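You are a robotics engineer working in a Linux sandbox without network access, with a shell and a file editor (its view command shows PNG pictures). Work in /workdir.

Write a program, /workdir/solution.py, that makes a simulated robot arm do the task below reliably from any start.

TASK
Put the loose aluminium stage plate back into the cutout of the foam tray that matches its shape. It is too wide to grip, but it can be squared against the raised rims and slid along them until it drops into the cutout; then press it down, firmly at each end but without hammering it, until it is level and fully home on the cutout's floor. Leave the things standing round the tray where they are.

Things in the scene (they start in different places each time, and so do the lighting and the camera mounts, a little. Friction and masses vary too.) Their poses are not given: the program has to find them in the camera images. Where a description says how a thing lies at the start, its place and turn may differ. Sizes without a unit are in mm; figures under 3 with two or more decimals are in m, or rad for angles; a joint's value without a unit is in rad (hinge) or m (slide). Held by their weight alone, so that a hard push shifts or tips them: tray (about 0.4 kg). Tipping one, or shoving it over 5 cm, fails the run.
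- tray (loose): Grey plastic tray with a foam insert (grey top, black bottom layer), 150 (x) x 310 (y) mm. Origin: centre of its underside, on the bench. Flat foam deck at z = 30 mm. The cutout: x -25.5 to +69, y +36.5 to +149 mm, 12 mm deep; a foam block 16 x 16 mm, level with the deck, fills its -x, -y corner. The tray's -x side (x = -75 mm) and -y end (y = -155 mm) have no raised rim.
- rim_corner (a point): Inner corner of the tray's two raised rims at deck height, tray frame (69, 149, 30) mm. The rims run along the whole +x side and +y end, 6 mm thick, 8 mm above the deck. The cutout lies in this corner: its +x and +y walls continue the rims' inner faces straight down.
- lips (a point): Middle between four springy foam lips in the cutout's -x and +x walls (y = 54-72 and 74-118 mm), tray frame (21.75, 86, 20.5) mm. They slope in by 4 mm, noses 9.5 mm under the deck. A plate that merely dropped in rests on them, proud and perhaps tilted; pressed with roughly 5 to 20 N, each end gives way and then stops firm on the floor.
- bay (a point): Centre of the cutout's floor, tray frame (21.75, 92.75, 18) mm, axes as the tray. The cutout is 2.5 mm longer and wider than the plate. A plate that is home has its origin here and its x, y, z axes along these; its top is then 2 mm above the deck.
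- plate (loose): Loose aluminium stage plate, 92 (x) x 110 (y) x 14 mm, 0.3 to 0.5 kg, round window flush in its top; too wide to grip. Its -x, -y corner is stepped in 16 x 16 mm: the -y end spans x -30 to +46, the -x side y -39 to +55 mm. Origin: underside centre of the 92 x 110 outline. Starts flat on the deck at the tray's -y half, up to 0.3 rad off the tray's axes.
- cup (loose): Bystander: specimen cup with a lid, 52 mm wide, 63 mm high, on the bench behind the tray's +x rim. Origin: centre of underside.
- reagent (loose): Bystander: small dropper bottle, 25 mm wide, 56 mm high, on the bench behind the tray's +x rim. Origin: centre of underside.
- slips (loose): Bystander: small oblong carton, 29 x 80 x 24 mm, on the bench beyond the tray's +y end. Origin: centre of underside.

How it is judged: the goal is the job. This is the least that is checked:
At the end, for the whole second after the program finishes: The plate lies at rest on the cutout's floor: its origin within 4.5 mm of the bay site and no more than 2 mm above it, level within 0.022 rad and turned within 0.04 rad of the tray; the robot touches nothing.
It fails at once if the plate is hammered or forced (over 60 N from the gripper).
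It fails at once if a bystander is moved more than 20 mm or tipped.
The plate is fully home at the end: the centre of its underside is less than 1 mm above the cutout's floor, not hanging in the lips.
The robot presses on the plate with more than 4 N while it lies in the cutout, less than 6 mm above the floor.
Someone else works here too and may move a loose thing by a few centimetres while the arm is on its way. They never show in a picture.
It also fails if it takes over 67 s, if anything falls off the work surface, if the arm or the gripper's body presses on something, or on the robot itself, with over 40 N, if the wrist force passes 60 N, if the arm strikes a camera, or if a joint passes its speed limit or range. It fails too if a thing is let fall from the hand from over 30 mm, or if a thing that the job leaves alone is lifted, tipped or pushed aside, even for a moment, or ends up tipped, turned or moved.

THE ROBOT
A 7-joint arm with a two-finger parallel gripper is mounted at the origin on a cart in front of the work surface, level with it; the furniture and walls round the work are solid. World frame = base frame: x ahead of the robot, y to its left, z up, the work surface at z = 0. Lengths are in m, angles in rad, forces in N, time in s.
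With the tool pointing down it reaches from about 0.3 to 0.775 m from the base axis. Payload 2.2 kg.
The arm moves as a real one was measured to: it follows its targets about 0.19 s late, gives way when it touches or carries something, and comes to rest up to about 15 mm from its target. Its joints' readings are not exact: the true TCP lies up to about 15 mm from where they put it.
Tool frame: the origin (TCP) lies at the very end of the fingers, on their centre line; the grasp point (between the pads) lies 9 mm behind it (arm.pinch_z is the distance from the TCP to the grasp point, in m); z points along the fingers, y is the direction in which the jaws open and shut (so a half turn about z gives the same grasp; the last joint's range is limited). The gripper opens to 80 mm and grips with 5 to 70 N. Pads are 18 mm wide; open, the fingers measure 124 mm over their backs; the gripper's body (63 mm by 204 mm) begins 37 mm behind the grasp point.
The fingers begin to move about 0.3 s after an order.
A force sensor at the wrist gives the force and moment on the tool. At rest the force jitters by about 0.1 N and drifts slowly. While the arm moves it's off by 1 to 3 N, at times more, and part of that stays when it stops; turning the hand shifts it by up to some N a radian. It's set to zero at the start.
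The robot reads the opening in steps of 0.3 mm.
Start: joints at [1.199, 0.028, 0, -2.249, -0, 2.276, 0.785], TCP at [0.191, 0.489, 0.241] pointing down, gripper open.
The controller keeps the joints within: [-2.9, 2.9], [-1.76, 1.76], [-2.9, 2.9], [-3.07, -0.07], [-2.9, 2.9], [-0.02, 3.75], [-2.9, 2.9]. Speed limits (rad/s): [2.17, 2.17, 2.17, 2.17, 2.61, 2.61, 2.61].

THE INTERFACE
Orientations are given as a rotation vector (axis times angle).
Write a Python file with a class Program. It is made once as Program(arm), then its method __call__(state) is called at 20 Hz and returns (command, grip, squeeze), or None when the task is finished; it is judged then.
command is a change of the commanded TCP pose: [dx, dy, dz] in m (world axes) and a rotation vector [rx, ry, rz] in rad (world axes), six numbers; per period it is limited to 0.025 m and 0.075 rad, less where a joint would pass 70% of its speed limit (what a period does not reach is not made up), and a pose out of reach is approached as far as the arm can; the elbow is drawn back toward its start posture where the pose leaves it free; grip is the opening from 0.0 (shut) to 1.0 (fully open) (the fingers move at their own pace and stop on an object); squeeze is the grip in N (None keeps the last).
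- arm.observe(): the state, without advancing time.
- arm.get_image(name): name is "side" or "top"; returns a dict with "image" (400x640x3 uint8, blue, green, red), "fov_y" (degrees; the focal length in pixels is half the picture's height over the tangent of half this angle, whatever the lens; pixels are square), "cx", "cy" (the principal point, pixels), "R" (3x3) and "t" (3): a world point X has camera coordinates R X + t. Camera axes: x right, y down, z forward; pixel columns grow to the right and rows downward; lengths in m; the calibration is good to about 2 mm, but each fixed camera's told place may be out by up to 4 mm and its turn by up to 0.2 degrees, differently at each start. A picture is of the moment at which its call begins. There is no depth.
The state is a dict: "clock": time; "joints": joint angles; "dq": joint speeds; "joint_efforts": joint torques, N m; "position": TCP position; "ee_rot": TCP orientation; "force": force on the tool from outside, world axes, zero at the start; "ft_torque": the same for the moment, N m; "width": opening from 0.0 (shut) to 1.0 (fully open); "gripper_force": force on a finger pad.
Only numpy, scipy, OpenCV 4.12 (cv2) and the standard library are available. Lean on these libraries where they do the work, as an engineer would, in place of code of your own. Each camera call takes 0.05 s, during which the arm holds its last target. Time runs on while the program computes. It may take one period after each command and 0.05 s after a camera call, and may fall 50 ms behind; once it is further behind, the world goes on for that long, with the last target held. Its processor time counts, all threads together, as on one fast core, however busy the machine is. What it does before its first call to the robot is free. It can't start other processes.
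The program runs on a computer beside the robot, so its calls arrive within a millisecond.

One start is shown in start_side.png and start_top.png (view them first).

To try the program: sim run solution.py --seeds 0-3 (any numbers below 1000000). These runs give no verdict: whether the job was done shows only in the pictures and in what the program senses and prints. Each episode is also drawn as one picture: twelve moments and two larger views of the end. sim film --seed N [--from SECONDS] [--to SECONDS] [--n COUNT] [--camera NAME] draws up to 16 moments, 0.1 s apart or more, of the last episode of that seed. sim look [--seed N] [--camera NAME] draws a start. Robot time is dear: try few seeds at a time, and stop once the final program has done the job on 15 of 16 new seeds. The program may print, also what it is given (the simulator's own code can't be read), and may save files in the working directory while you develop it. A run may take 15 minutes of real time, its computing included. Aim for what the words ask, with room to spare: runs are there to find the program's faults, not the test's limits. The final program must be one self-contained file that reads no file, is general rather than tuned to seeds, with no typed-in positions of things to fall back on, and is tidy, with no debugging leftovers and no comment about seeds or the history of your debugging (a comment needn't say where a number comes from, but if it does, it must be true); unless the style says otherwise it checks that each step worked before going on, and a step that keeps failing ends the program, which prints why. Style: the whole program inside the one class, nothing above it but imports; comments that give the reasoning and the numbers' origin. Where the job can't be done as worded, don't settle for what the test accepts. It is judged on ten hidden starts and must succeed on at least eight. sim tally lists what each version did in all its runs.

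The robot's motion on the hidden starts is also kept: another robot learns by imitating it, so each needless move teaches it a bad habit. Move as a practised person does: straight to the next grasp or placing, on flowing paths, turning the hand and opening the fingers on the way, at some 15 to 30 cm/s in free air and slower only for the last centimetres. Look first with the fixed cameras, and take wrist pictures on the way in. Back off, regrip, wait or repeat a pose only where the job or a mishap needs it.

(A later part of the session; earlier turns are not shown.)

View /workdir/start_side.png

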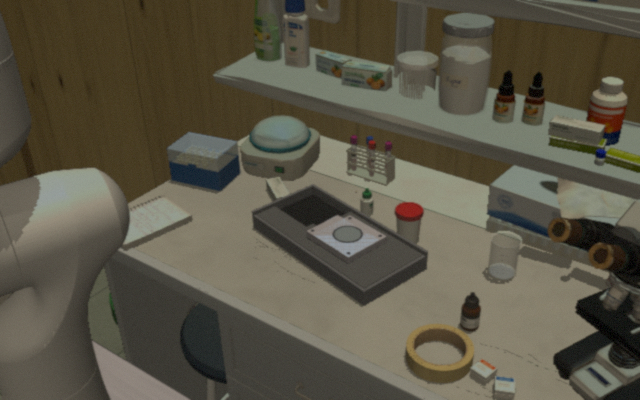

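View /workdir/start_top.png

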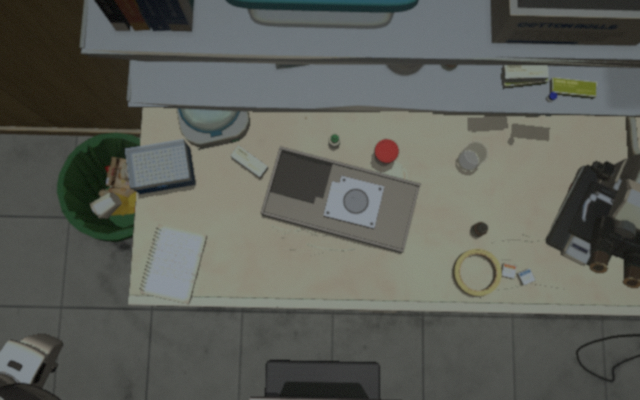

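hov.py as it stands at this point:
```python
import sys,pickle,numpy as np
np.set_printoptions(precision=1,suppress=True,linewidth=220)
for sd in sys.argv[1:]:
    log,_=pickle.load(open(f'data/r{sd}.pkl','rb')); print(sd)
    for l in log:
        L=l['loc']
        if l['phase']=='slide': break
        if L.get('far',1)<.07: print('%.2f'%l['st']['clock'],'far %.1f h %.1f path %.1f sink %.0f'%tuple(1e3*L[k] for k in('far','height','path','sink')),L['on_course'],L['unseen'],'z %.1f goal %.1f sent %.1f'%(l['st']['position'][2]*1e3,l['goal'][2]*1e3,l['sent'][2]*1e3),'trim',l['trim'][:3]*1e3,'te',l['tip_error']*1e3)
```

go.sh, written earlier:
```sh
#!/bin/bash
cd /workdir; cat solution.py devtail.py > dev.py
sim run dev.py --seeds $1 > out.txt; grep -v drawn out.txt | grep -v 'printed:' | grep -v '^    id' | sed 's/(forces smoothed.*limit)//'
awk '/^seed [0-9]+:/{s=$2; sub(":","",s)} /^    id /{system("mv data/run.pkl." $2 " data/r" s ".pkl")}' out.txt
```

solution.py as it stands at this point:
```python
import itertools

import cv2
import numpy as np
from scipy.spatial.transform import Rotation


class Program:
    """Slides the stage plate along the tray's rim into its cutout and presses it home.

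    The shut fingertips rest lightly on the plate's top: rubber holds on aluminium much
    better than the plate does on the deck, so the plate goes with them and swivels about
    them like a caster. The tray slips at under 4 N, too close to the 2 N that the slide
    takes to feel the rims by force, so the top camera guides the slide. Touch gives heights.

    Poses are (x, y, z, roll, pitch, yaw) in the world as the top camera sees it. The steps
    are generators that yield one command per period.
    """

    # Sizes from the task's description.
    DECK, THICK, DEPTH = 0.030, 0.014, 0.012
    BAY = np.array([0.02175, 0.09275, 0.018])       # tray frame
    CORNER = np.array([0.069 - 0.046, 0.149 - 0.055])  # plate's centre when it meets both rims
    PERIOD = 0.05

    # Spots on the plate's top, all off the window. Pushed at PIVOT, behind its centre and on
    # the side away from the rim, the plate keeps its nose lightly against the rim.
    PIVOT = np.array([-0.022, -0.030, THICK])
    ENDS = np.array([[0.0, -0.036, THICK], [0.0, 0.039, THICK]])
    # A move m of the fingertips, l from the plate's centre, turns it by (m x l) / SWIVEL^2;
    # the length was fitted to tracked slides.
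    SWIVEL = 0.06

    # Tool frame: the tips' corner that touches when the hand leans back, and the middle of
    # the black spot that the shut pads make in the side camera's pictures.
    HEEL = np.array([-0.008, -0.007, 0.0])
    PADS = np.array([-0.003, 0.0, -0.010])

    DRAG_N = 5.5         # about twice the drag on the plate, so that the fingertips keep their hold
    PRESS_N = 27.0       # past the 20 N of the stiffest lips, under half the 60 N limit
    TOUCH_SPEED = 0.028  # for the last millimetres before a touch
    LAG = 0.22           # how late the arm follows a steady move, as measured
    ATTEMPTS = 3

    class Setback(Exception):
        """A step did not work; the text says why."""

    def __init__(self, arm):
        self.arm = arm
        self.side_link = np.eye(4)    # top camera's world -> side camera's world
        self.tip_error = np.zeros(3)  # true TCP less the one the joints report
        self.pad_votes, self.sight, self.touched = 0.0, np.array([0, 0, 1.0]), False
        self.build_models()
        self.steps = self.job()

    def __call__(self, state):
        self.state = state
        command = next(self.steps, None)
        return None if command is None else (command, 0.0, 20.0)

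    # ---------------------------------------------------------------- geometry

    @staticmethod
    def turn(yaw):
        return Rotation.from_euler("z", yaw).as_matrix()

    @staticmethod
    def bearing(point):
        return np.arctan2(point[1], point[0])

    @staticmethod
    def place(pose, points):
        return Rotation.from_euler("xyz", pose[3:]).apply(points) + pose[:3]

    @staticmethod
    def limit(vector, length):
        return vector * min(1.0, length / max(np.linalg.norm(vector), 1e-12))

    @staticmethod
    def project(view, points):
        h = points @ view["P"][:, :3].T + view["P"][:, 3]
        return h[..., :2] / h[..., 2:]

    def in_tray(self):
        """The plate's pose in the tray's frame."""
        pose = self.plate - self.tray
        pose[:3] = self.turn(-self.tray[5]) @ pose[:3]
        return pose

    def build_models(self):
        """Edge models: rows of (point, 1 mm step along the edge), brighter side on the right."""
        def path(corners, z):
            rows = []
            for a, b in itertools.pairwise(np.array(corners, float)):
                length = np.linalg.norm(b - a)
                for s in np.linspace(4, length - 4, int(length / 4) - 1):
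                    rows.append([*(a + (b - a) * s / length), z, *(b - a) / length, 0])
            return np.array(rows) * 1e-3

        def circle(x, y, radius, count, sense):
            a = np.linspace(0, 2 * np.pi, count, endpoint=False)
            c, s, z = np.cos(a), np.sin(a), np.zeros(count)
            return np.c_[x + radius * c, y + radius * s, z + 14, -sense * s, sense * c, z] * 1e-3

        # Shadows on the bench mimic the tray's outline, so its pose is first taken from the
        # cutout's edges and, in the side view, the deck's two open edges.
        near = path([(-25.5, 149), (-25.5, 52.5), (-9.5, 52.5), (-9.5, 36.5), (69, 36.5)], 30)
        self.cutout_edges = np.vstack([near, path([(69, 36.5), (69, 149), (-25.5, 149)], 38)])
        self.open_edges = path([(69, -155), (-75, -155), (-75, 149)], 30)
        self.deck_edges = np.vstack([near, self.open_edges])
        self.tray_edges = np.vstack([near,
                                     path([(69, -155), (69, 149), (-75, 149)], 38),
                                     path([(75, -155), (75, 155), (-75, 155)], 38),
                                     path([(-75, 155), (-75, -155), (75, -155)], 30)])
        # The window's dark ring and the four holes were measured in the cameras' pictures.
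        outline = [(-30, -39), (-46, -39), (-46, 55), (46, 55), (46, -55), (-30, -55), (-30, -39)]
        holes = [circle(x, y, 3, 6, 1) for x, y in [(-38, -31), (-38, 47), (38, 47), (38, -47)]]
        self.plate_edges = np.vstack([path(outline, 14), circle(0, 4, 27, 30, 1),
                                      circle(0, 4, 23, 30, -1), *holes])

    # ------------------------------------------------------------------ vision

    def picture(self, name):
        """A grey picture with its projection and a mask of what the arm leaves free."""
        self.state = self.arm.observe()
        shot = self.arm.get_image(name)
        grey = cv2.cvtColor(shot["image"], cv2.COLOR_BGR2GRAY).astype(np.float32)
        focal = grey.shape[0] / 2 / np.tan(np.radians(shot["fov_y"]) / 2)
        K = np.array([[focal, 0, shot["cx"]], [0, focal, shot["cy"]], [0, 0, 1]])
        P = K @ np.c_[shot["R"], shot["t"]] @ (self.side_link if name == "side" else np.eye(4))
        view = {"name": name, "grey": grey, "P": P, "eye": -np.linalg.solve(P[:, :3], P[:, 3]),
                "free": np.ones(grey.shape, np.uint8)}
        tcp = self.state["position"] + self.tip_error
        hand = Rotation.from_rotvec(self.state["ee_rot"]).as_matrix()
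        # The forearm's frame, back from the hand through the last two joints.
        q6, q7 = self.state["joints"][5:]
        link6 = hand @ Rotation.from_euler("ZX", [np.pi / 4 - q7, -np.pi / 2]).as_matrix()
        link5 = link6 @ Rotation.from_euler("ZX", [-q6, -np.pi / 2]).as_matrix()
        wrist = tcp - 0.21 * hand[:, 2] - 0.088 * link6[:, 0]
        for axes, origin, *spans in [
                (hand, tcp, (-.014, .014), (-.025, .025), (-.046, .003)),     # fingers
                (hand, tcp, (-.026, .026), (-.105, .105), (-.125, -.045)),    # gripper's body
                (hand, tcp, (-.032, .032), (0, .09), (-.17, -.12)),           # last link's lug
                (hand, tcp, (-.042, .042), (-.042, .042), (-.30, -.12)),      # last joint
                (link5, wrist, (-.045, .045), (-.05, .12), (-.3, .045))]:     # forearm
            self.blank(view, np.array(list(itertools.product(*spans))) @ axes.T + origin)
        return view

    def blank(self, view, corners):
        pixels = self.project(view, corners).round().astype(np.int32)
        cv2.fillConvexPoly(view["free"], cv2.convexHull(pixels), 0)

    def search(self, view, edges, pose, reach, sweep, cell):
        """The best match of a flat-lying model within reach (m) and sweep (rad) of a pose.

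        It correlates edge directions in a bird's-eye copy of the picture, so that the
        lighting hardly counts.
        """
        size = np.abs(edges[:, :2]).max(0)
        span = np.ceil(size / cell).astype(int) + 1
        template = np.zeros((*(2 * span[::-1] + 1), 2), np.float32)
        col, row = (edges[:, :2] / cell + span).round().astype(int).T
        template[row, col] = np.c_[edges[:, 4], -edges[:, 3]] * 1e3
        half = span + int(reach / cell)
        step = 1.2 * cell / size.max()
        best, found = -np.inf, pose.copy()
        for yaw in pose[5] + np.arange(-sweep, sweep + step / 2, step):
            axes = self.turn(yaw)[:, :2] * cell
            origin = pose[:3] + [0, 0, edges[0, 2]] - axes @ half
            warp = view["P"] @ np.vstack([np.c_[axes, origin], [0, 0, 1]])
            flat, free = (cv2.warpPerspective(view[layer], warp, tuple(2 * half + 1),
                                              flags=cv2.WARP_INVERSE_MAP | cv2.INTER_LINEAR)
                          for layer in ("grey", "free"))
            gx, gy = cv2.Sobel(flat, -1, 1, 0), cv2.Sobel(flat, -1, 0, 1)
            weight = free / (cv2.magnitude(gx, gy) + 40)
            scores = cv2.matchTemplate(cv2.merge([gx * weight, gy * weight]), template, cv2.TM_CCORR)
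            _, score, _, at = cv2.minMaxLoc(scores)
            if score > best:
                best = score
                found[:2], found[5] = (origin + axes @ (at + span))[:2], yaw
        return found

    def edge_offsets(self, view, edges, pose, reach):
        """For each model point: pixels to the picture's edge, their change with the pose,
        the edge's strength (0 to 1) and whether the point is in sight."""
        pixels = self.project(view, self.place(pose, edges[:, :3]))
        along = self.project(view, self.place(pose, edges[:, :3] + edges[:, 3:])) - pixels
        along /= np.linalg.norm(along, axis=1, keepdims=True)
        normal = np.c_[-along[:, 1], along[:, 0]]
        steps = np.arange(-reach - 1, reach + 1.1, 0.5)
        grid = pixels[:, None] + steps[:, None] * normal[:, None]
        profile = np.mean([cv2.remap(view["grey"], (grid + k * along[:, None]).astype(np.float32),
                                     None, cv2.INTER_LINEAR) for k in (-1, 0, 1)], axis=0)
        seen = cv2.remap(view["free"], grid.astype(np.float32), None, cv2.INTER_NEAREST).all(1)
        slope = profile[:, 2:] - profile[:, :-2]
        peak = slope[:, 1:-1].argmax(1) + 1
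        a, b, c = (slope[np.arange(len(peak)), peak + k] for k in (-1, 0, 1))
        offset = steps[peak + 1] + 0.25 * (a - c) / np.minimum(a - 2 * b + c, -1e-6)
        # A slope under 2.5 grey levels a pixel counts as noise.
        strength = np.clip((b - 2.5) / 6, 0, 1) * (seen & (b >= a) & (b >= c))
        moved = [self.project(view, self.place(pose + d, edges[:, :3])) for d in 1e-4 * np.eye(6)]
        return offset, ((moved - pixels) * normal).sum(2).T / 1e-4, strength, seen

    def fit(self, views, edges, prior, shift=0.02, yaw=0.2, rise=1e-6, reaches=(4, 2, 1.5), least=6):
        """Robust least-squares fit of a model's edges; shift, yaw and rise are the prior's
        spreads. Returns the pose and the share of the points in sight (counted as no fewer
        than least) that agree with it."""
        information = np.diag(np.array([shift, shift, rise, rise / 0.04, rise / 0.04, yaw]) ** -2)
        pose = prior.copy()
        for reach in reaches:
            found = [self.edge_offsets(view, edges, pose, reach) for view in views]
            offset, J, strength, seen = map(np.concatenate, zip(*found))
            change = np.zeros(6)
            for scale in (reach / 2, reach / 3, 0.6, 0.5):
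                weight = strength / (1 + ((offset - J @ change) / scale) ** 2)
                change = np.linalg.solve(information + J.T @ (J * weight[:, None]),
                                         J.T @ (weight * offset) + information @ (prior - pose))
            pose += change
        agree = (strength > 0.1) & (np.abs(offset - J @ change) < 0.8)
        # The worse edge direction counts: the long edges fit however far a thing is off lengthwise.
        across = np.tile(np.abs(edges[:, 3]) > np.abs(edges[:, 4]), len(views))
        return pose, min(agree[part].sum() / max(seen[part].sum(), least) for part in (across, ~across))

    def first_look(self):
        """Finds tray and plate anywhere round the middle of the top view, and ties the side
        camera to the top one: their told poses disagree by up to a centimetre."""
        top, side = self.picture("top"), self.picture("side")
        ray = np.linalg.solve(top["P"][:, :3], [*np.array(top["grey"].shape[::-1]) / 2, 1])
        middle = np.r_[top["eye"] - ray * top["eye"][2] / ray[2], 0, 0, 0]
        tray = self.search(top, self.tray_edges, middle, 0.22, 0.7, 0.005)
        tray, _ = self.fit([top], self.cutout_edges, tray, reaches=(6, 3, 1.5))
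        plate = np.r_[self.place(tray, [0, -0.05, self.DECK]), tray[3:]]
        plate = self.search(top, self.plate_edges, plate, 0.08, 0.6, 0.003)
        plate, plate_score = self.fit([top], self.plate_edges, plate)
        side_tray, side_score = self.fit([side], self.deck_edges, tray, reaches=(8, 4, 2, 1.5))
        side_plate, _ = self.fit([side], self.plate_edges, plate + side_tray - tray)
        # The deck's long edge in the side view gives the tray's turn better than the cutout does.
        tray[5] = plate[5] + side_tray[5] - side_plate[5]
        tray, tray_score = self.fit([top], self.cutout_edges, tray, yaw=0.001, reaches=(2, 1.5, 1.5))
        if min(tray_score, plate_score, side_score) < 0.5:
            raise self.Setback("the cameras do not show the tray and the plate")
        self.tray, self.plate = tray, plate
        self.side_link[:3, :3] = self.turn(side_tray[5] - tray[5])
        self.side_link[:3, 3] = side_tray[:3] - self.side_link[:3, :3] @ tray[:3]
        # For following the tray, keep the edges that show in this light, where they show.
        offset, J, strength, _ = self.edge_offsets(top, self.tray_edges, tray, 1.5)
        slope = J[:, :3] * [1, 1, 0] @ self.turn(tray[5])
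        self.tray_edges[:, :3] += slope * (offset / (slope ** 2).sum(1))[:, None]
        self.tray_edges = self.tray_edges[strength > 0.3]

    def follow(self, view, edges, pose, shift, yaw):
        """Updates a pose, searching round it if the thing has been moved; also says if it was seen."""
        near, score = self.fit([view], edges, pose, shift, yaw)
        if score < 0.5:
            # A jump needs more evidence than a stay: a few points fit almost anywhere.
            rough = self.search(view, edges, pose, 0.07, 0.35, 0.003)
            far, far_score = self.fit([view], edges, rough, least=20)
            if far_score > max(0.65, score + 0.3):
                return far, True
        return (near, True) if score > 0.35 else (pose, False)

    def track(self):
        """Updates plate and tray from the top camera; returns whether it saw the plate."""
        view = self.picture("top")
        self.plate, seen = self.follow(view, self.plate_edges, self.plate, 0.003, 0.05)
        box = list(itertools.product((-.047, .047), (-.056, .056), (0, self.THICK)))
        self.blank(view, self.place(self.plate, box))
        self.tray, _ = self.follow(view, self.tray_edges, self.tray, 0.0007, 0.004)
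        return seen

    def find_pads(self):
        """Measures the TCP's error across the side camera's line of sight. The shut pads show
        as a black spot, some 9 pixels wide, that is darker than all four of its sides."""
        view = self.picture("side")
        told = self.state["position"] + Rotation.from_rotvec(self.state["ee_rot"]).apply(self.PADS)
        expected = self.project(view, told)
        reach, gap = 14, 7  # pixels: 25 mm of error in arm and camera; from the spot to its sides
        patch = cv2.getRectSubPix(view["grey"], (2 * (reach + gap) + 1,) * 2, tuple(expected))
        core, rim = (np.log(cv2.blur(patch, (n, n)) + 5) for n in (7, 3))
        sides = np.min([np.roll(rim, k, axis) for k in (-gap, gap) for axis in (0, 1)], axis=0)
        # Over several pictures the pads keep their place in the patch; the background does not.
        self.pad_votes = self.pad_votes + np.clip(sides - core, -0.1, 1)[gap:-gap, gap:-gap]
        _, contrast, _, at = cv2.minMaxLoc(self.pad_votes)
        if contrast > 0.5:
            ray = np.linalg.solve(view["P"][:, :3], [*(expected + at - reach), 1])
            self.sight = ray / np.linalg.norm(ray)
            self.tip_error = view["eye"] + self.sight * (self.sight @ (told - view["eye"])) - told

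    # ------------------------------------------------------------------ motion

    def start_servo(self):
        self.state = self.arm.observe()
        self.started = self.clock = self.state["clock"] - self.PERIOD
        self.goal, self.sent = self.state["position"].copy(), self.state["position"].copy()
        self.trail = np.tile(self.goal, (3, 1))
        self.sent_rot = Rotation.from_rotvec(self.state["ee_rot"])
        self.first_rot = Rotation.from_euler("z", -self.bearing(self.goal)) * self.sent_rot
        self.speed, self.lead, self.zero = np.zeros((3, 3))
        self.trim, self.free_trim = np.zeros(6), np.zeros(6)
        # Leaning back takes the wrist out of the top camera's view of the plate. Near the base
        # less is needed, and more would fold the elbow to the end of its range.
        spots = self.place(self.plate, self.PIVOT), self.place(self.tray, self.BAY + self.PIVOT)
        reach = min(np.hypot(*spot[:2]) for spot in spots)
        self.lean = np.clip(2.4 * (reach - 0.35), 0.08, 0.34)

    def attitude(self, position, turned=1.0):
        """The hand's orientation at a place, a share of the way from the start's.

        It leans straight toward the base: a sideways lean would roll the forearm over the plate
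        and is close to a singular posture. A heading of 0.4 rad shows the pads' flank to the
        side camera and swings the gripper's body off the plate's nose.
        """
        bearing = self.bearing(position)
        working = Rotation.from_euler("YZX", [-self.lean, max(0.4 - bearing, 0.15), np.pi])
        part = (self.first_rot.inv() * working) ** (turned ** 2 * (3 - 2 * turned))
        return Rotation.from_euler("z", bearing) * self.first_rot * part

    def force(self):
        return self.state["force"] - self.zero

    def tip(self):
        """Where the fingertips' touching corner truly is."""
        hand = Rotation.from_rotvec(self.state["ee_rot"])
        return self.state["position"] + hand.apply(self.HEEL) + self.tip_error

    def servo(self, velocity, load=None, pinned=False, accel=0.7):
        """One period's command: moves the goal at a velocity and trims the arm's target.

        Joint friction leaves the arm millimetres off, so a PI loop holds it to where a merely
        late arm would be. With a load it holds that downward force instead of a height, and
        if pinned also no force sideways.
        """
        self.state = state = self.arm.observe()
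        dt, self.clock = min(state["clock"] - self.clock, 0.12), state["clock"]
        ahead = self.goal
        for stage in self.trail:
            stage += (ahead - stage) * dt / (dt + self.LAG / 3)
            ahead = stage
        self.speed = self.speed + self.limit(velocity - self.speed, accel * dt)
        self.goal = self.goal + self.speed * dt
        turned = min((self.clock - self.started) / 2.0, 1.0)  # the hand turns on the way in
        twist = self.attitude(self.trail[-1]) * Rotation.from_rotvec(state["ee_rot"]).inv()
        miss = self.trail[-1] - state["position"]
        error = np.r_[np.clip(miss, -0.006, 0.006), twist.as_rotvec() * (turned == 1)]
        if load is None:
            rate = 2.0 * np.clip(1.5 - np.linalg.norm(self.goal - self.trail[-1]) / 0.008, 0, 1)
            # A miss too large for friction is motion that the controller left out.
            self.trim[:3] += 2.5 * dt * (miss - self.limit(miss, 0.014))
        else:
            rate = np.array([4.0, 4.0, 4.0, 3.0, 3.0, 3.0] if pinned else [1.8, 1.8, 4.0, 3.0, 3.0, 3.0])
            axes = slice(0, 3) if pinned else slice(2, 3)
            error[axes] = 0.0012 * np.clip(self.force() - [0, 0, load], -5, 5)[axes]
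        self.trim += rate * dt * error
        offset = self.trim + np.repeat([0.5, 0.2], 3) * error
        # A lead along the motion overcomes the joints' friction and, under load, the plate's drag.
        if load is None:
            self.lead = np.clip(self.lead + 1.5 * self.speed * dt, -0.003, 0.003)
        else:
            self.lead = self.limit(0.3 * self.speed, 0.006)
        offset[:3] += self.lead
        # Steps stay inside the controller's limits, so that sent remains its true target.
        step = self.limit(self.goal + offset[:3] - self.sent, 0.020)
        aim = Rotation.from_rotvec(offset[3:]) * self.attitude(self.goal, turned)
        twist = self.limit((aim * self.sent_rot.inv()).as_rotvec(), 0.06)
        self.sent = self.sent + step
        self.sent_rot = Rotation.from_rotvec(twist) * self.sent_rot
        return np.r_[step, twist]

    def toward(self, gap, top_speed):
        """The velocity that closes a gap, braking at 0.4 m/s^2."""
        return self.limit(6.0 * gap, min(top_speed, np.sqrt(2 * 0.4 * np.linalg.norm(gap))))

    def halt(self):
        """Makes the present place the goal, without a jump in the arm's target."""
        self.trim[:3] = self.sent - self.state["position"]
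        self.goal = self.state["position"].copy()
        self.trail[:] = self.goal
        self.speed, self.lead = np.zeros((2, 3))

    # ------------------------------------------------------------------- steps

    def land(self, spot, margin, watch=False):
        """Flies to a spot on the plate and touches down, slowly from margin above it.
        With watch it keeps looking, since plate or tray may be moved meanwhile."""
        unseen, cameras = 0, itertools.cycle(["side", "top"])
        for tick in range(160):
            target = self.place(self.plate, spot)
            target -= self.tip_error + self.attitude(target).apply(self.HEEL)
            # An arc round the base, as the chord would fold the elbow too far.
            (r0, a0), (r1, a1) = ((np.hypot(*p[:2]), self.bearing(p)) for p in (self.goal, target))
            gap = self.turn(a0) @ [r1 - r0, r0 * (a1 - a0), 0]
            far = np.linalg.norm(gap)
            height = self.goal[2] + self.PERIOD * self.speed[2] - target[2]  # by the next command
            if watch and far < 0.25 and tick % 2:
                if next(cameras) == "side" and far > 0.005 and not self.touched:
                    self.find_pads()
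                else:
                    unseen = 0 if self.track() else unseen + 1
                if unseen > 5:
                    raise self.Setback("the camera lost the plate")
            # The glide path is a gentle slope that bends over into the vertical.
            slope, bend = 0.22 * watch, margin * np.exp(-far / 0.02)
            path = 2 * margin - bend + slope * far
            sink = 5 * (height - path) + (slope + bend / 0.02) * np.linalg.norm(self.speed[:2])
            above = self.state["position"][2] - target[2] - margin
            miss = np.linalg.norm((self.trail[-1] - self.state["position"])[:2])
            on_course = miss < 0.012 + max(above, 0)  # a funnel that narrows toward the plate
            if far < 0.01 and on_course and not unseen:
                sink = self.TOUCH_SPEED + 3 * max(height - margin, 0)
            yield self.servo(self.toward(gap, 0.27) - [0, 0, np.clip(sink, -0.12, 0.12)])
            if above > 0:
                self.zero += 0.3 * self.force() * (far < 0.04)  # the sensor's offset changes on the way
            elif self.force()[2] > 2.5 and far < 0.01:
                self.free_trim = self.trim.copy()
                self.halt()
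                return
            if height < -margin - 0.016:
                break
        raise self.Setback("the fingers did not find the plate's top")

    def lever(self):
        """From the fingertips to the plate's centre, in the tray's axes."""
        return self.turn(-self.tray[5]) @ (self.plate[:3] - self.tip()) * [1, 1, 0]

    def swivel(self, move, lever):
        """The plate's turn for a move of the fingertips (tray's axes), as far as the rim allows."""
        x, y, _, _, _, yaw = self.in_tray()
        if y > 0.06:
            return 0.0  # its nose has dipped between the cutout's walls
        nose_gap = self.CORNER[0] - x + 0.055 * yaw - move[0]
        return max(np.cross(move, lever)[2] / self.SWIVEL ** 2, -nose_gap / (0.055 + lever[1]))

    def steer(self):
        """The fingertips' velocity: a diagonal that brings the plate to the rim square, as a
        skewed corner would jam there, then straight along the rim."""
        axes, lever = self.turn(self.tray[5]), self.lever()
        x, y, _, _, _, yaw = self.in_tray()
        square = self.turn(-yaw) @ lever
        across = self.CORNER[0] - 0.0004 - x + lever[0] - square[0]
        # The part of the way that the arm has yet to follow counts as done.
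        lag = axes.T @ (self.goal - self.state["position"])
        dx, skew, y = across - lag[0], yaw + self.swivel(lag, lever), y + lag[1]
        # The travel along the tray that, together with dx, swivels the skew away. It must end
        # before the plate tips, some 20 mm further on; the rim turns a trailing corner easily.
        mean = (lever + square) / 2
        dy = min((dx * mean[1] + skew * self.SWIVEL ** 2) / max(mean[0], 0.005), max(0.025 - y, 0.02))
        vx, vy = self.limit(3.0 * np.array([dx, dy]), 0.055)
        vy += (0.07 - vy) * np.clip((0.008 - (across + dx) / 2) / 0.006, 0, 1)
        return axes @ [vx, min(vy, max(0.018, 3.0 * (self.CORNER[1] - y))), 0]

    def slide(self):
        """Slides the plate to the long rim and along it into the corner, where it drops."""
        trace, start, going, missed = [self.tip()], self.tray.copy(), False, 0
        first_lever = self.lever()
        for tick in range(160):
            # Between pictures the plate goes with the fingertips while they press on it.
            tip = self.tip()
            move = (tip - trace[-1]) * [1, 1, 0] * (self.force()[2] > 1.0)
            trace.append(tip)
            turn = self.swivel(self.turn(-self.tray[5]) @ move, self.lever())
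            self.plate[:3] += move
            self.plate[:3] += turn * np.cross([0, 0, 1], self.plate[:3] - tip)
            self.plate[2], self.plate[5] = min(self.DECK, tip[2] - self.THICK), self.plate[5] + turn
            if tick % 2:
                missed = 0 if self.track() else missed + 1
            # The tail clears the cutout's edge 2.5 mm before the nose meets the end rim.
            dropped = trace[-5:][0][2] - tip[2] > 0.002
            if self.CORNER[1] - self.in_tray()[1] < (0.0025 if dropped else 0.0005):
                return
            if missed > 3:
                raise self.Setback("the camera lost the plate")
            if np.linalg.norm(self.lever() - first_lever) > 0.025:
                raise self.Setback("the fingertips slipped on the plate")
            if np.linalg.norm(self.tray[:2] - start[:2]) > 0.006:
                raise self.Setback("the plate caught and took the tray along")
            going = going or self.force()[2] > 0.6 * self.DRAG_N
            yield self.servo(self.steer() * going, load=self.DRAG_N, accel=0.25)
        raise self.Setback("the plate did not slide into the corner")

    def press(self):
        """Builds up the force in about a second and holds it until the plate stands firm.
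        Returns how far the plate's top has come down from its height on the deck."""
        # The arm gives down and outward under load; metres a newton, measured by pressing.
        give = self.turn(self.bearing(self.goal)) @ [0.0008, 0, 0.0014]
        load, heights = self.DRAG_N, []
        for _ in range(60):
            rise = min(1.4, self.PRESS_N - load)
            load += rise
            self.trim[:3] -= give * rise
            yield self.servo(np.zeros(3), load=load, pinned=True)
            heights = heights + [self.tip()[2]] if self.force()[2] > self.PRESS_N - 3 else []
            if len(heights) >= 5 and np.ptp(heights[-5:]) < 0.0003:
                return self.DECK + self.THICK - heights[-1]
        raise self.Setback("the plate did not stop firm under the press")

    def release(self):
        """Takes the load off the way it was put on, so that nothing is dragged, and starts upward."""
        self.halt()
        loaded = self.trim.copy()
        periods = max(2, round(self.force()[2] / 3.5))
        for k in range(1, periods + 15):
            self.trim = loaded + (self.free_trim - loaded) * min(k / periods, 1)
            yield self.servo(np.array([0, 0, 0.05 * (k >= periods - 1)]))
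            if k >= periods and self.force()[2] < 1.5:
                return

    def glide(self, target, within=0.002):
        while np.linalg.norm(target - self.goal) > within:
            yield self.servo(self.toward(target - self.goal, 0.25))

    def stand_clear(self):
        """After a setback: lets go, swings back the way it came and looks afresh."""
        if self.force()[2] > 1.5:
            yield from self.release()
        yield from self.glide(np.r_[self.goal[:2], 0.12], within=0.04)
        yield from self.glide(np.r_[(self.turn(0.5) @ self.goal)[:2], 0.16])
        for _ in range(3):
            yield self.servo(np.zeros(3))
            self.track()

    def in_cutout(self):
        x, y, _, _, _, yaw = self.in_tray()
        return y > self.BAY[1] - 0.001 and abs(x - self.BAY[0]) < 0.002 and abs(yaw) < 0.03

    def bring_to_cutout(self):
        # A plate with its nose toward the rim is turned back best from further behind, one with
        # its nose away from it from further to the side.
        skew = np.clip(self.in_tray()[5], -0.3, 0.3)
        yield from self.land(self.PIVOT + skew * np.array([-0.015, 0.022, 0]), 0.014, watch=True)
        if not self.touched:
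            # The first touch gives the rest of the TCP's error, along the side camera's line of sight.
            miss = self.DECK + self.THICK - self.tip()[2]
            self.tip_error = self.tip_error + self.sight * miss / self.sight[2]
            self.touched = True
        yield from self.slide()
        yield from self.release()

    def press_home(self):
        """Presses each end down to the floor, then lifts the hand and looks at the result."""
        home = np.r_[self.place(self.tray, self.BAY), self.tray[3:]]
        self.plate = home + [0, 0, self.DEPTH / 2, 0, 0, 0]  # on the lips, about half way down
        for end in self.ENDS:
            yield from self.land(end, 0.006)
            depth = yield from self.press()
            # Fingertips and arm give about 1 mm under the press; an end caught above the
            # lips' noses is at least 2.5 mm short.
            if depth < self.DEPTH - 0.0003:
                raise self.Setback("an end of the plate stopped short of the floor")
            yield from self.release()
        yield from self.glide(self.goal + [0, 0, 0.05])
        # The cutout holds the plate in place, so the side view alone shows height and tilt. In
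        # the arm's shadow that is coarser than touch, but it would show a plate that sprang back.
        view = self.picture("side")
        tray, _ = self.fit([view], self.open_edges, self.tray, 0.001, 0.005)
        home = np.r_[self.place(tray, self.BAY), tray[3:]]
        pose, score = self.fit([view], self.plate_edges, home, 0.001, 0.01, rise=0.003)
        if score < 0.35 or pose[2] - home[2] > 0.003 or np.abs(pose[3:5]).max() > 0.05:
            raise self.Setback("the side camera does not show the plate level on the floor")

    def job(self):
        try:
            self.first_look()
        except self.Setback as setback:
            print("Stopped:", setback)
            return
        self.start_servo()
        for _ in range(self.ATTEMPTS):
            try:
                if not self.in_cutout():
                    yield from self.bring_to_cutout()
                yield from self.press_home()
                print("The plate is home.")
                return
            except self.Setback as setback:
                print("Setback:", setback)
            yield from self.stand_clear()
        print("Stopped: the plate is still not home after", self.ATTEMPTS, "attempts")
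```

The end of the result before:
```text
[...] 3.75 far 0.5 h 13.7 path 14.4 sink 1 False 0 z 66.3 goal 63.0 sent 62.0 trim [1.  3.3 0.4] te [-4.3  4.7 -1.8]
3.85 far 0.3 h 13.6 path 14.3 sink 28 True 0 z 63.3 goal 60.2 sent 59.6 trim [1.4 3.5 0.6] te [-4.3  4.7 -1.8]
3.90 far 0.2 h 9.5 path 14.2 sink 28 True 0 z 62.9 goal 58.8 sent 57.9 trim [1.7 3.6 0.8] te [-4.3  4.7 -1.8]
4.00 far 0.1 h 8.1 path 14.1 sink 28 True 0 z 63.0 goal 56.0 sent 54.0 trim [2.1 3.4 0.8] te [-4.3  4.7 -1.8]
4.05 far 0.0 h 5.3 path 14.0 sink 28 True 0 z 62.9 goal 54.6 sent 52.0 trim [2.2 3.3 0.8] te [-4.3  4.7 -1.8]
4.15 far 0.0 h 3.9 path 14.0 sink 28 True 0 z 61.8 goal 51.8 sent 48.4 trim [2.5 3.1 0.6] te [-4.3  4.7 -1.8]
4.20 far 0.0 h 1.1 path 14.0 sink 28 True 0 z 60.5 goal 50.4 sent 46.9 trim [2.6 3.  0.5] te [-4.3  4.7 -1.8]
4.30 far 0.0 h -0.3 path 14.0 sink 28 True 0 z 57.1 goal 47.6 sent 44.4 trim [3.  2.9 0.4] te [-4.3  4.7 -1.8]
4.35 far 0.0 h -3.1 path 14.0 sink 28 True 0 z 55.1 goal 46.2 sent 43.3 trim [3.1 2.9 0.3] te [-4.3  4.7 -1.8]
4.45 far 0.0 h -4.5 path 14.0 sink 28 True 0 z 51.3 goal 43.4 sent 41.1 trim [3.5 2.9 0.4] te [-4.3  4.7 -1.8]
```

```bash
cd /workdir && python3 - <<'E'
s=open('solution.py').read()
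s=s.replace("""            miss = np.linalg.norm((self.trail[-1] - self.state["position"])[:2])
            on_course = miss < 0.012 + max(above, 0)  # a funnel that narrows toward the plate
""","""            aside = np.linalg.norm((target - self.state["position"])[:2])
            on_course = aside < 0.012 + 1.5 * max(above, 0)  # a funnel that narrows toward the plate
""")
open('solution.py','w').write(s)
E
./go.sh 14,2; python3 hov.py 14 2 | cut -c1-100; echo 0 0.12 > mode.txt; ./god.sh 19
```

```text
seed 14: ran (17.21 s, 0.06 s of it while the program computed)
  peaks : {'wrist_N': 27.54, 'joint_speed': 0.29}
    search at 3.16 plate
    The plate is home.
    VERDICT [ 0.5 -1.3 -0.5  0.8 -6.8  0.7] 0.94 t 13.8 sidetray [-0.3 -0.1  2.8]
    tray0 [572.1 -28.  180. ] plate shift [-0.1  0.3 -2.7] moved [1.4 2.4 3. ] end [22.3 91.4  0.7] tiperr [-3.7  9.7 -4.2] 3.49 maxtrim [2.5 4.4 0.9] depth [13.9 14.2] final [0.] q4 -2.41
seed 2: ran (17.55 s, 0.05 s of it while the program computed)
  peaks : {'wrist_N': 27.32, 'joint_speed': 0.35}
    The plate is home.
    VERDICT [-0.   0.6  1.3  0.  -5.3 -0.8] 0.97 t 14.1 sidetray [-0.1  0.   2. ]
    tray0 [ 542.2  -86.9 -207.6] plate shift [-0.   0.   0.8] moved [-0.1 -0.1  0.8] end [21.7 93.4 -0.8] tiperr [-0.8  5.3 -3.7] 2.58 maxtrim [2.  3.3 1. ] depth [13.4 13.5] final [0.] q4 -2.52
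2 run
14
3.11 far 51.4 h 38.7 path 38.2 sink 69 False 0 z 105.1 goal 87.7 sent 84.9 trim [-0.7  2.   0.2] te 
3.21 far 40.8 h 35.0 path 35.2 sink 65 False 1 z 99.5 goal 81.2 sent 78.4 trim [-0.7  2.   0.2] te [
3.26 far 22.8 h 28.6 path 28.5 sink 80 False 1 z 96.4 goal 77.4 sent 74.7 trim [-0.7  2.   0.2] te [
3.36 far 15.4 h 24.2 path 24.9 sink 77 True 1 z 89.6 goal 69.7 sent 67.4 trim [-0.6  2.2  0.3] te [-
3.41 far 6.3 h 16.3 path 19.2 sink 53 True 1 z 85.9 goal 66.5 sent 64.5 trim [-0.5  2.5  0.3] te [-6
3.51 far 3.3 h 13.8 path 16.9 sink 28 True 0 z 78.5 goal 63.7 sent 62.2 trim [0.1 3.6 0.4] te [-6.5 
3.56 far 1.4 h 12.8 path 15.2 sink 28 True 0 z 74.9 goal 62.3 sent 61.0 trim [0.4 4.1 0.5] te [-6.5 
3.66 far 0.9 h 11.4 path 14.9 sink 28 True 0 z 68.9 goal 59.5 sent 58.7 trim [0.6 4.4 0.6] te [-6.5 
3.71 far 0.3 h 8.6 path 14.3 sink 28 True 0 z 66.6 goal 58.1 sent 57.2 trim [0.6 4.4 0.6] te [-6.5  
3.81 far 0.2 h 7.2 path 14.2 sink 28 True 0 z 63.4 goal 55.3 sent 54.0 trim [0.6 4.4 0.6] te [-6.5  
3.86 far 0.1 h 4.4 path 14.1 sink 28 True 0 z 62.2 goal 53.9 sent 52.2 trim [0.7 4.4 0.6] te [-6.5  
3.96 far 0.1 h 3.0 path 14.1 sink 28 True 0 z 60.0 goal 51.1 sent 48.9 trim [1.  4.2 0.6] te [-6.5  
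4.01 far 0.0 h 0.2 path 14.0 sink 28 True 0 z 58.8 goal 49.7 sent 47.2 trim [1.2 4.1 0.6] te [-6.5  
4.11 far 0.0 h -1.2 path 14.0 sink 28 True 0 z 56.1 goal 46.9 sent 44.3 trim [1.5 3.8 0.6] te [-6.5 
4.16 far 0.1 h -4.0 path 14.1 sink 28 True 0 z 54.6 goal 45.5 sent 42.9 trim [1.7 3.7 0.5] te [-6.5 
4.26 far 0.0 h -5.4 path 14.0 sink 28 True 0 z 51.5 goal 42.7 sent 40.2 trim [2.1 3.7 0.5] te [-6.5 
2
3.15 far 67.0 h 41.8 path 42.3 sink 59 False 0 z 104.9 goal 87.8 sent 87.3 trim [-0.5  1.2  0.2] te 
3.20 far 44.0 h 35.9 path 36.1 sink 68 False 0 z 102.0 goal 84.5 sent 82.0 trim [-0.5  1.2  0.2] te 
3.30 far 34.0 h 32.3 path 32.9 sink 66 False 0 z 96.2 goal 78.0 sent 75.5 trim [-0.5  1.2  0.2] te [
3.35 far 17.5 h 25.7 path 26.0 sink 83 False 0 z 93.1 goal 74.2 sent 71.7 trim [-0.5  1.2  0.2] te [
3.45 far 10.9 h 21.5 path 22.3 sink 78 True 0 z 86.7 goal 66.4 sent 64.0 trim [-0.2  1.6  0.2] te [-
3.50 far 4.4 h 13.5 path 17.7 sink 28 True 0 z 83.2 goal 63.9 sent 61.5 trim [0.  2.  0.2] te [-3.5 
3.60 far 2.2 h 12.3 path 15.9 sink 28 True 0 z 76.2 goal 61.1 sent 59.0 trim [0.6 2.9 0.3] te [-3.5 
3.65 far 0.9 h 10.6 path 14.8 sink 28 True 0 z 72.6 goal 59.7 sent 57.8 trim [0.9 3.2 0.3] te [-3.5 
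3.75 far 0.6 h 9.2 path 14.6 sink 28 True 0 z 66.2 goal 56.9 sent 55.6 trim [0.9 3.2 0.3] te [-3.5  
3.80 far 0.3 h 6.4 path 14.3 sink 28 True 0 z 63.7 goal 55.5 sent 54.3 trim [0.9 3.2 0.3] te [-3.5  
3.90 far 0.2 h 5.0 path 14.2 sink 28 True 0 z 60.2 goal 52.7 sent 51.3 trim [1.  3.3 0.4] te [-3.5  
3.95 far 0.1 h 2.2 path 14.1 sink 28 True 0 z 59.0 goal 51.3 sent 49.6 trim [1.1 3.3 0.4] te [-3.5  
4.05 far 0.1 h 0.8 path 14.0 sink 28 True 0 z 57.0 goal 48.5 sent 46.2 trim [1.4 3.1 0.5] te [-3.5  
4.10 far 0.0 h -2.0 path 14.0 sink 28 True 0 z 55.9 goal 47.1 sent 44.5 trim [1.5 3.  0.5] te [-3.5 
4.20 far 0.0 h -3.4 path 14.0 sink 28 True 0 z 53.5 goal 44.3 sent 41.4 trim [1.8 2.8 0.4] te [-3.5 
4.25 far 0.0 h -6.2 path 14.0 sink 28 True 0 z 52.0 goal 42.9 sent 40.0 trim [2.  2.8 0.4] te [-3.5 
seed 19: ran (17.45 s, 0.05 s of it while the program computed)
  peaks : {'wrist_N': 27.27, 'joint_speed': 0.38}
    offset 0 0.12 [-27. -23.   0.   0.   0.  69.]
    moved at 3.05
    search at 3.05 plate
    search at 3.35 plate
    The plate is home.
    VERDICT [ 0.1  1.2  0.2  4.4 -3.9 -1.1] 0.96 t 13.9 sidetray [-0.3 -0.3  1.3]
    tray0 [ 545.8  -49.2 -218.9] plate shift [ 28.4  21.2 -37.2] moved [ 0.   0.  -0.2] end [21.9 93.9 -1.1] tiperr [ 0.6 11.8 -3.6] 2.27 maxtrim [0.8 2.3 0.6] depth [13.3 13.4] final [0.] q4 -2.58
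1 run
```

```bash
cd /workdir && python3 show.py 14 2 5.8 13 | cut -c1-150
```

```text
5.81 slide tcp [  9.7 -50.5  51.4] 298 e [  0.5 -20.6  -0.2] F [-1.9 -2.4  6.3] pl [ 22.4 -12.4  29.7  -0.   -0.   -8.8] tr [ 0.  -0.   0.1]
5.96 slide tcp [ 11.7 -42.4  51.2] 300 e [  2.2 -23.1  -0.5] F [-3.7 -3.5  9.6] pl [24.  -3.9 29.4 -0.  -0.  20.4] tr [ 0.  -0.   0.1]
6.11 slide tcp [ 12.6 -33.8  51.2] 301 e [  2.4 -24.9  -0.4] F [-2.9 -3.   7.2] pl [23.6  2.9 29.5  0.  -0.  11.9] tr [1.4 1.5 2.6]
6.26 slide tcp [ 12.6 -20.8  51.1] 301 e [  1.8 -22.4  -0.6] F [-2.5 -2.3  6.6] pl [23.3 15.2 29.5  0.  -0.   6. ] tr [1.8 2.  3. ]
6.41 slide tcp [12.7 -7.6 51. ] 301 e [  1.5 -19.7  -0.6] F [-1.8 -2.3  6.5] pl [23.2 28.2 29.5  0.  -0.   4.9] tr [1.8 2.1 2.9]
6.56 slide tcp [12.7  2.7 51. ] 301 e [  1.3 -19.9  -0.7] F [-1.4 -2.4  5.7] pl [23.3 38.3 29.4  0.  -0.   5.8] tr [1.8 2.1 2.9]
6.71 slide tcp [12.7 11.9 50.9] 302 e [  1.1 -21.2  -0.8] F [-1.2 -1.8  6. ] pl [23.3 47.4 29.4  0.  -0.   5.5] tr [1.8 2.1 2.9]
6.86 slide tcp [12.8 22.2 51.3] 305 e [  1.1 -20.9  -0.4] F [-1.1 -2.4  4.7] pl [23.4 57.5 29.8  0.  -0.   6.9] tr [1.8 2.1 3. ]
7.01 slide tcp [12.6 34.6 50.8] 309 e [  0.8 -14.9  -0.9] F [-1.3 -1.3  5. ] pl [22.6 69.6 29.3  0.  -0.  18.7] tr [1.8 2.1 2.9]
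7.16 slide tcp [12.7 44.8 50.2] 314 e [ 0.5 -8.8 -1.5] F [-0.3 -1.4  4.8] pl [21.9 79.3 28.7  0.  -0.  34.4] tr [1.8 2.1 2.8]
7.31 slide tcp [12.5 49.5 49.7] 316 e [ 0.1 -7.  -2. ] F [-0.6 -1.2  4.6] pl [21.5 83.3 28.2  0.  -0.  34.9] tr [1.8 2.1 2.8]
7.46 slide tcp [12.4 50.7 49.5] 316 e [-0.3 -8.5 -2.1] F [-0.7 -1.9  4.7] pl [21.1 84.3 28.   0.  -0.  35.1] tr [1.8 2.1 2.5]
7.61 slide tcp [12.3 52.1 49.4] 317 e [-0.6 -9.8 -2.3] F [-1.1 -2.   4.7] pl [21.2 85.3 27.9  0.  -0.  34.8] tr [1.8 2.1 2.8]
7.76 slide tcp [12.1 56.3 48.9] 318 e [-0.9 -8.3 -2.7] F [-0.9 -1.7  4.6] pl [21.1 89.4 27.5  0.  -0.  20.5] tr [1.8 2.1 2.8]
7.91 relea tcp [10.8 64.3 47. ] 315 e [ 0.   0.  -1.7] F [-0.3  0.1  1.1] pl [20.  97.1 25.6  0.  -0.  16.8] tr [1.8 2.1 2.6]
8.01 land tcp [ 9.8 68.8 45.4] 313 e [-2.3  5.6 -8. ] F [-0.   1.6  0.4] pl [21.8 92.8 24.   0.   0.   0. ] tr [1.8 2.1 2.6]
8.11 land tcp [10.6 69.5 45.9] 314 e [-7.9 11.7 -9.7] F [-0.3  1.1 -0.5] pl [21.8 92.8 24.   0.   0.   0. ] tr [1.8 2.1 2.6]
8.21 land tcp [15.  65.2 50.5] 322 e [-11.4  14.4  -3.8] F [-0.1  1.  -0.2] pl [21.8 92.8 24.   0.   0.   0. ] tr [1.8 2.1 2.6]
8.31 land tcp [21.6 58.3 55.9] 333 e [-8.8 11.1  2.9] F [-0.   0.1  0.5] pl [21.8 92.8 24.   0.   0.   0. ] tr [1.8 2.1 2.6]
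8.41 land tcp [26.6 51.8 59.2] 335 e [-5.6  6.4  9.1] F [-0.2 -0.2  0.4] pl [21.8 92.8 24.   0.   0.   0. ] tr [1.8 2.1 2.6]
8.51 land tcp [29.8 47.4 58.9] 335 e [-3.4  2.9 11.6] F [ 0.3 -0.1  0.2] pl [21.8 92.8 24.   0.   0.   0. ] tr [1.8 2.1 2.6]
8.61 land tcp [31.2 45.5 54.6] 331 e [-2.5  1.4 10.2] F [-0.2  0.2 -0.3] pl [21.8 92.8 24.   0.   0.   0. ] tr [1.8 2.1 2.6]
8.71 land tcp [31.9 45.2 49.2] 326 e [-1.9  1.3  7.6] F [ 0.2  0.1 -0. ] pl [21.8 92.8 24.   0.   0.   0. ] tr [1.8 2.1 2.6]
8.81 land tcp [33.  45.1 45.2] 323 e [-0.9  1.3  6.3] F [-0.9 -0.3  1.5] pl [21.8 92.8 24.   0.   0.   0. ] tr [1.8 2.1 2.6]
8.91 press tcp [34.1 44.3 43.7] 322 e [0. 0. 0.] F [-2.9  1.   2.6] pl [21.8 92.8 24.   0.   0.   0. ] tr [1.8 2.1 2.6]
9.01 press tcp [34.  44.1 43.2] 321 e [-0.1 -0.2 -0.5] F [-2.2  1.2  3.9] pl [21.8 92.8 24.   0.   0.   0. ] tr [1.8 2.1 2.6]
9.11 press tcp [33.2 44.  41.6] 319 e [-0.9 -0.3 -2.1] F [-0.3  0.5  0.7] pl [21.8 92.8 24.   0.   0.   0. ] tr [1.8 2.1 2.6]
9.21 press tcp [32.6 44.  38.5] 318 e [-1.5 -0.3 -5.2] F [-1.3  0.7 13.7] pl [21.8 92.8 24.   0.   0.   0. ] tr [1.8 2.1 2.6]
9.31 press tcp [33.  44.  38.4] 321 e [-1.2 -0.3 -5.3] F [-5.4  1.1 15. ] pl [21.8 92.8 24.   0.   0.   0. ] tr [1.8 2.1 2.6]
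9.41 press tcp [32.7 44.  38.3] 325 e [-1.4 -0.3 -5.4] F [-1.9  0.9 14.4] pl [21.8 92.8 24.   0.   0.   0. ] tr [1.8 2.1 2.6]
9.51 press tcp [32.6 44.1 38.2] 335 e [-1.5 -0.1 -5.6] F [-2.7  0.8 20.1] pl [21.8 92.8 24.   0.   0.   0. ] tr [1.8 2.1 2.6]
9.61 press tcp [32.5 44.3 38.1] 342 e [-1.6 -0.  -5.7] F [-2.8  0.8 22.7] pl [21.8 92.8 24.   0.   0.   0. ] tr [1.8 2.1 2.6]
9.71 press tcp [32.4 44.3 38. ] 346 e [-1.8  0.1 -5.8] F [-2.   0.6 25.3] pl [21.8 92.8 24.   0.   0.   0. ] tr [1.8 2.1 2.6]
9.81 press tcp [32.3 44.4 37.9] 348 e [-1.8  0.1 -5.8] F [-2.3  0.5 26.4] pl [21.8 92.8 24.   0.   0.   0. ] tr [1.8 2.1 2.6]
9.91 relea tcp [32.3 44.4 37.9] 348 e [0. 0. 0.] F [-2.4  0.4 26.6] pl [21.8 92.8 24.   0.   0.   0. ] tr [1.8 2.1 2.6]
10.01 relea tcp [32.3 44.4 37.9] 348 e [-0.  0. -0.] F [-2.6  0.2 26.7] pl [21.8 92.8 24.   0.   0.   0. ] tr [1.8 2.1 2.6]
10.11 relea tcp [32.5 44.4 38.2] 348 e [0.2 0.  0.3] F [-2.  -0.8 20.5] pl [21.8 92.8 24.   0.   0.   0. ] tr [1.8 2.1 2.6]
10.21 relea tcp [32.7 44.4 38.5] 347 e [ 0.4  0.  -1.1] F [-2.2 -0.9 14.1] pl [21.8 92.8 24.   0.   0.   0. ] tr [1.8 2.1 2.6]
10.31 relea tcp [32.9 44.3 38.9] 341 e [ 0.6 -0.1 -5.7] F [-1.9 -0.6  6.9] pl [21.8 92.8 24.   0.   0.   0. ] tr [1.8 2.1 2.6]
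10.41 land tcp [33.4 44.3 39.8] 332 e [ 0.9 -1.8 -9.8] F [-0.3 -0.2 -0.6] pl [21.8 92.8 24.   0.   0.   0. ] tr [1.8 2.1 2.6]
10.51 land tcp [35.1 44.9 42.4] 330 e [  2.   -9.9 -11.2] F [-0.3 -0.2 -0.1] pl [21.8 92.8 24.   0.   0.   0. ] tr [1.8 2.1 2.6]
10.61 land tcp [36.8 47.3 46.5] 331 e [  2.6 -22.9  -9.5] F [-0.6 -0.5 -0.2] pl [21.8 92.8 24.   0.   0.   0. ] tr [1.8 2.1 2.6]
10.71 land tcp [39.  54.4 50.9] 334 e [  4.3 -34.4  -4.6] F [ 0.2 -0.9 -0.4] pl [21.8 92.8 24.   0.   0.   0. ] tr [1.8 2.1 2.6]
10.81 land tcp [40.5 67.9 54.3] 338 e [  5.9 -35.3  -0.2] F [ 0.2 -0.6  0.1] pl [21.8 92.8 24.   0.   0.   0. ] tr [1.8 2.1 2.6]
10.91 land tcp [40.4 86.3 55. ] 340 e [  6.1 -25.    1.9] F [-0.4  0.7  0.4] pl [21.8 92.8 24.   0.   0.   0. ] tr [1.8 2.1 2.6]
11.01 land tcp [ 38.8 103.8  53.3] 338 e [  4.7 -11.2   1.1] F [0.4 0.8 0.1] pl [21.8 92.8 24.   0.   0.   0. ] tr [1.8 2.1 2.6]
11.11 land tcp [ 36.9 115.5  51.6] 335 e [ 2.8 -1.4  2.2] F [-0.2  0.2 -0.2] pl [21.8 92.8 24.   0.   0.   0. ] tr [1.8 2.1 2.6]
11.21 land tcp [ 36.  120.5  50.9] 334 e [2.1 2.7 4.4] F [-0.2  0.  -0.6] pl [21.8 92.8 24.   0.   0.   0. ] tr [1.8 2.1 2.6]
11.31 land tcp [ 35.8 121.1  50.5] 334 e [1.9 2.9 6.8] F [ 0.1 -0.8 -0.2] pl [21.8 92.8 24.   0.   0.   0. ] tr [1.8 2.1 2.6]
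11.41 land tcp [ 35.1 120.4  49. ] 331 e [1.1 1.9 8.1] F [ 0.  -0.4 -0.1] pl [21.8 92.8 24.   0.   0.   0. ] tr [1.8 2.1 2.6]
11.51 land tcp [ 33.7 120.   46.2] 326 e [-0.2  1.5  8. ] F [-0.4 -0.8  0.1] pl [21.8 92.8 24.   0.   0.   0. ] tr [1.8 2.1 2.6]
11.61 land tcp [ 32.  120.   42.7] 321 e [-2.   1.4  7.3] F [ 0.  -0.4 -0. ] pl [21.8 92.8 24.   0.   0.   0. ] tr [1.8 2.1 2.6]
11.71 land tcp [ 30.6 120.   39.5] 317 e [-3.3  1.4  6.9] F [ 0.  -0.6 -0.2] pl [21.8 92.8 24.   0.   0.   0. ] tr [1.8 2.1 2.6]
11.81 press tcp [ 30.8 119.9  38.4] 320 e [0.4 0.  0.1] F [-2.4 -0.1  3.8] pl [21.8 92.8 24.   0.   0.   0. ] tr [1.8 2.1 2.6]
11.91 press tcp [ 31.  119.9  38.3] 322 e [ 0.5 -0.  -0.1] F [-3.9  0.4  6.6] pl [21.8 92.8 24.   0.   0.   0. ] tr [1.8 2.1 2.6]
12.01 press tcp [ 31.1 120.   38.1] 330 e [ 0.7  0.1 -0.3] F [-4.7  0.1 11.6] pl [21.8 92.8 24.   0.   0.   0. ] tr [1.8 2.1 2.6]
12.11 press tcp [ 30.9 120.2  38.1] 344 e [ 0.5  0.3 -0.3] F [-2.3 -0.2 12.5] pl [21.8 92.8 24.   0.   0.   0. ] tr [1.8 2.1 2.6]
12.21 press tcp [ 30.8 120.3  38. ] 355 e [ 0.3  0.4 -0.4] F [-2.5 -0.1 16.5] pl [21.8 92.8 24.   0.   0.   0. ] tr [1.8 2.1 2.6]
12.31 press tcp [ 30.7 120.4  37.9] 361 e [ 0.2  0.5 -0.5] F [-2.2 -0.2 19.1] pl [21.8 92.8 24.   0.   0.   0. ] tr [1.8 2.1 2.6]
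12.41 press tcp [ 30.5 120.4  37.7] 362 e [ 0.1  0.5 -0.6] F [-1.9 -0.7 21.5] pl [21.8 92.8 24.   0.   0.   0. ] tr [1.8 2.1 2.6]
12.51 press tcp [ 30.5 120.4  37.6] 362 e [ 0.   0.5 -0.8] F [-2.  -0.2 24.5] pl [21.8 92.8 24.   0.   0.   0. ] tr [1.8 2.1 2.6]
12.61 press tcp [ 30.4 120.4  37.5] 362 e [-0.   0.5 -0.9] F [-2.1 -0.3 26.8] pl [21.8 92.8 24.   0.   0.   0. ] tr [1.8 2.1 2.6]
12.71 relea tcp [ 30.4 120.4  37.4] 362 e [0. 0. 0.] F [-1.9 -0.2 27. ] pl [21.8 92.8 24.   0.   0.   0. ] tr [1.8 2.1 2.6]
12.81 relea tcp [ 30.4 120.4  37.4] 362 e [-0. -0. -0.] F [-2.1 -0.1 27.2] pl [21.8 92.8 24.   0.   0.   0. ] tr [1.8 2.1 2.6]
12.91 relea tcp [ 30.6 120.4  37.7] 362 e [0.2 0.  0.3] F [-1.8 -0.5 20.7] pl [21.8 92.8 24.   0.   0.   0. ] tr [1.8 2.1 2.6]
```

```bash
cd /workdir && python3 - <<'E'
s=open('solution.py').read()
s=s.replace("""The tray slips at under 4 N, too close to the 2 N that the slide
    takes to feel the rims by force, so the top camera guides the slide. Touch gives heights.""","""The tray itself slips at about 4 N and the slide takes about 2 N,
    too little margin to feel for the rims, so the top camera guides it. Touch gives heights.""")
s=s.replace("""    BAY = np.array([0.02175, 0.09275, 0.018])       # tray frame
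""","""    BAY = np.array([0.02175, 0.09275, 0.018])          # tray frame
""")
s=s.replace("""            # The glide path is a gentle slope that bends over into the vertical.
""","""            # The glide path bends over into the vertical; on the way in it is a gentle slope.
""")
s=s.replace("""            if height < -margin - 0.016:
                break
""","""            if height < -margin - 0.016:  # lower than the arm's error can explain
                break
""")
open('solution.py','w').write(s)
E
python3 -m pyflakes solution.py; awk 'length>102{print FILENAME": "FNR": "length}' solution.py; sed -n 8,45p solution.py; sed -n 380,422p solution.py; sim run solution.py --seeds 100-103
```

```text
solution.py: 222: 104
solution.py: 252: 103
solution.py: 350: 105
solution.py: 412: 104
solution.py: 531: 103
class Program:
    """Slides the stage plate along the tray's rim into its cutout and presses it home.

    The shut fingertips rest lightly on the plate's top: rubber holds on aluminium much
    better than the plate does on the deck, so the plate goes with them and swivels about
    them like a caster. The tray itself slips at about 4 N and the slide takes about 2 N,
    too little margin to feel for the rims, so the top camera guides it. Touch gives heights.

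    Poses are (x, y, z, roll, pitch, yaw) in the world as the top camera sees it. The steps
    are generators that yield one command per period.
    """

    # Sizes from the task's description.
    DECK, THICK, DEPTH = 0.030, 0.014, 0.012
    BAY = np.array([0.02175, 0.09275, 0.018])          # tray frame
    CORNER = np.array([0.069 - 0.046, 0.149 - 0.055])  # plate's centre when it meets both rims
    PERIOD = 0.05

    # Spots on the plate's top, all off the window. Pushed at PIVOT, behind its centre and on
    # the side away from the rim, the plate keeps its nose lightly against the rim.
    PIVOT = np.array([-0.022, -0.030, THICK])
    ENDS = np.array([[0.0, -0.036, THICK], [0.0, 0.039, THICK]])
    # A move m of the fingertips, l from the plate's centre, turns it by (m x l) / SWIVEL^2;
    # the length was fitted to tracked slides.
    SWIVEL = 0.06

    # Tool frame: the tips' corner that touches when the hand leans back, and the middle of
    # the black spot that the shut pads make in the side camera's pictures.
    HEEL = np.array([-0.008, -0.007, 0.0])
    PADS = np.array([-0.003, 0.0, -0.010])

    DRAG_N = 5.5         # about twice the drag on the plate, so that the fingertips keep their hold
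    PRESS_N = 27.0       # past the 20 N of the stiffest lips, under half the 60 N limit
    TOUCH_SPEED = 0.028  # for the last millimetres before a touch
    LAG = 0.22           # how late the arm follows a steady move, as measured
    ATTEMPTS = 3

    class Setback(Exception):
    # ------------------------------------------------------------------- steps

    def land(self, spot, margin, watch=False):
        """Flies to a spot on the plate and touches down, slowly from margin above it.
        With watch it keeps looking, since plate or tray may be moved meanwhile."""
        unseen, cameras = 0, itertools.cycle(["side", "top"])
        for tick in range(160):
            target = self.place(self.plate, spot)
            target -= self.tip_error + self.attitude(target).apply(self.HEEL)
            # An arc round the base, as the chord would fold the elbow too far.
            (r0, a0), (r1, a1) = ((np.hypot(*p[:2]), self.bearing(p)) for p in (self.goal, target))
            gap = self.turn(a0) @ [r1 - r0, r0 * (a1 - a0), 0]
            far = np.linalg.norm(gap)
            height = self.goal[2] + self.PERIOD * self.speed[2] - target[2]  # by the next command
            if watch and far < 0.25 and tick % 2:
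                if next(cameras) == "side" and far > 0.005 and not self.touched:
                    self.find_pads()
                else:
                    unseen = 0 if self.track() else unseen + 1
                if unseen > 5:
                    raise self.Setback("the camera lost the plate")
            # The glide path bends over into the vertical; on the way in it is a gentle slope.
            slope, bend = 0.22 * watch, margin * np.exp(-far / 0.02)
            path = 2 * margin - bend + slope * far
            sink = 5 * (height - path) + (slope + bend / 0.02) * np.linalg.norm(self.speed[:2])
            above = self.state["position"][2] - target[2] - margin
            aside = np.linalg.norm((target - self.state["position"])[:2])
            on_course = aside < 0.012 + 1.5 * max(above, 0)  # a funnel that narrows toward the plate
            if far < 0.01 and on_course and not unseen:
                sink = self.TOUCH_SPEED + 3 * max(height - margin, 0)
            yield self.servo(self.toward(gap, 0.27) - [0, 0, np.clip(sink, -0.12, 0.12)])
            if above > 0:
                self.zero += 0.3 * self.force() * (far < 0.04)  # the sensor's offset changes on the way
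            elif self.force()[2] > 2.5 and far < 0.01:
                self.free_trim = self.trim.copy()
                self.halt()
                return
            if height < -margin - 0.016:  # lower than the arm's error can explain
                break
        raise self.Setback("the fingers did not find the plate's top")

    def lever(self):
        """From the fingertips to the plate's centre, in the tray's axes."""
seed 100: ran (1.47 s, 0.07 s of it while the program computed)
  peaks (forces smoothed over 0.04 s; joint_speed as a share of its limit): {'wrist_N': 0.04, 'joint_speed': 0.0}
  printed:
    Stopped: the cameras do not show the tray and the plate
seed 101: ran (14.76 s, 0.06 s of it while the program computed)
  peaks (forces smoothed over 0.04 s; joint_speed as a share of its limit): {'wrist_N': 29.13, 'joint_speed': 0.42}
  printed:
    The plate is home.
seed 102: ran (15.57 s, 0.07 s of it while the program computed)
  peaks (forces smoothed over 0.04 s; joint_speed as a share of its limit): {'wrist_N': 27.65, 'joint_speed': 0.33}
  printed:
    The plate is home.
seed 103: ran (15.15 s)
  peaks (forces smoothed over 0.04 s; joint_speed as a share of its limit): {'wrist_N': 29.37, 'joint_speed': 0.39}
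  printed:
    The plate is home.
seed 101 drawn, picture: /workdir/pics/film_71_101.png
seed 102 drawn, picture: /workdir/pics/film_71_102.png
seed 103 drawn, picture: /workdir/pics/film_71_103.png
4 run
```

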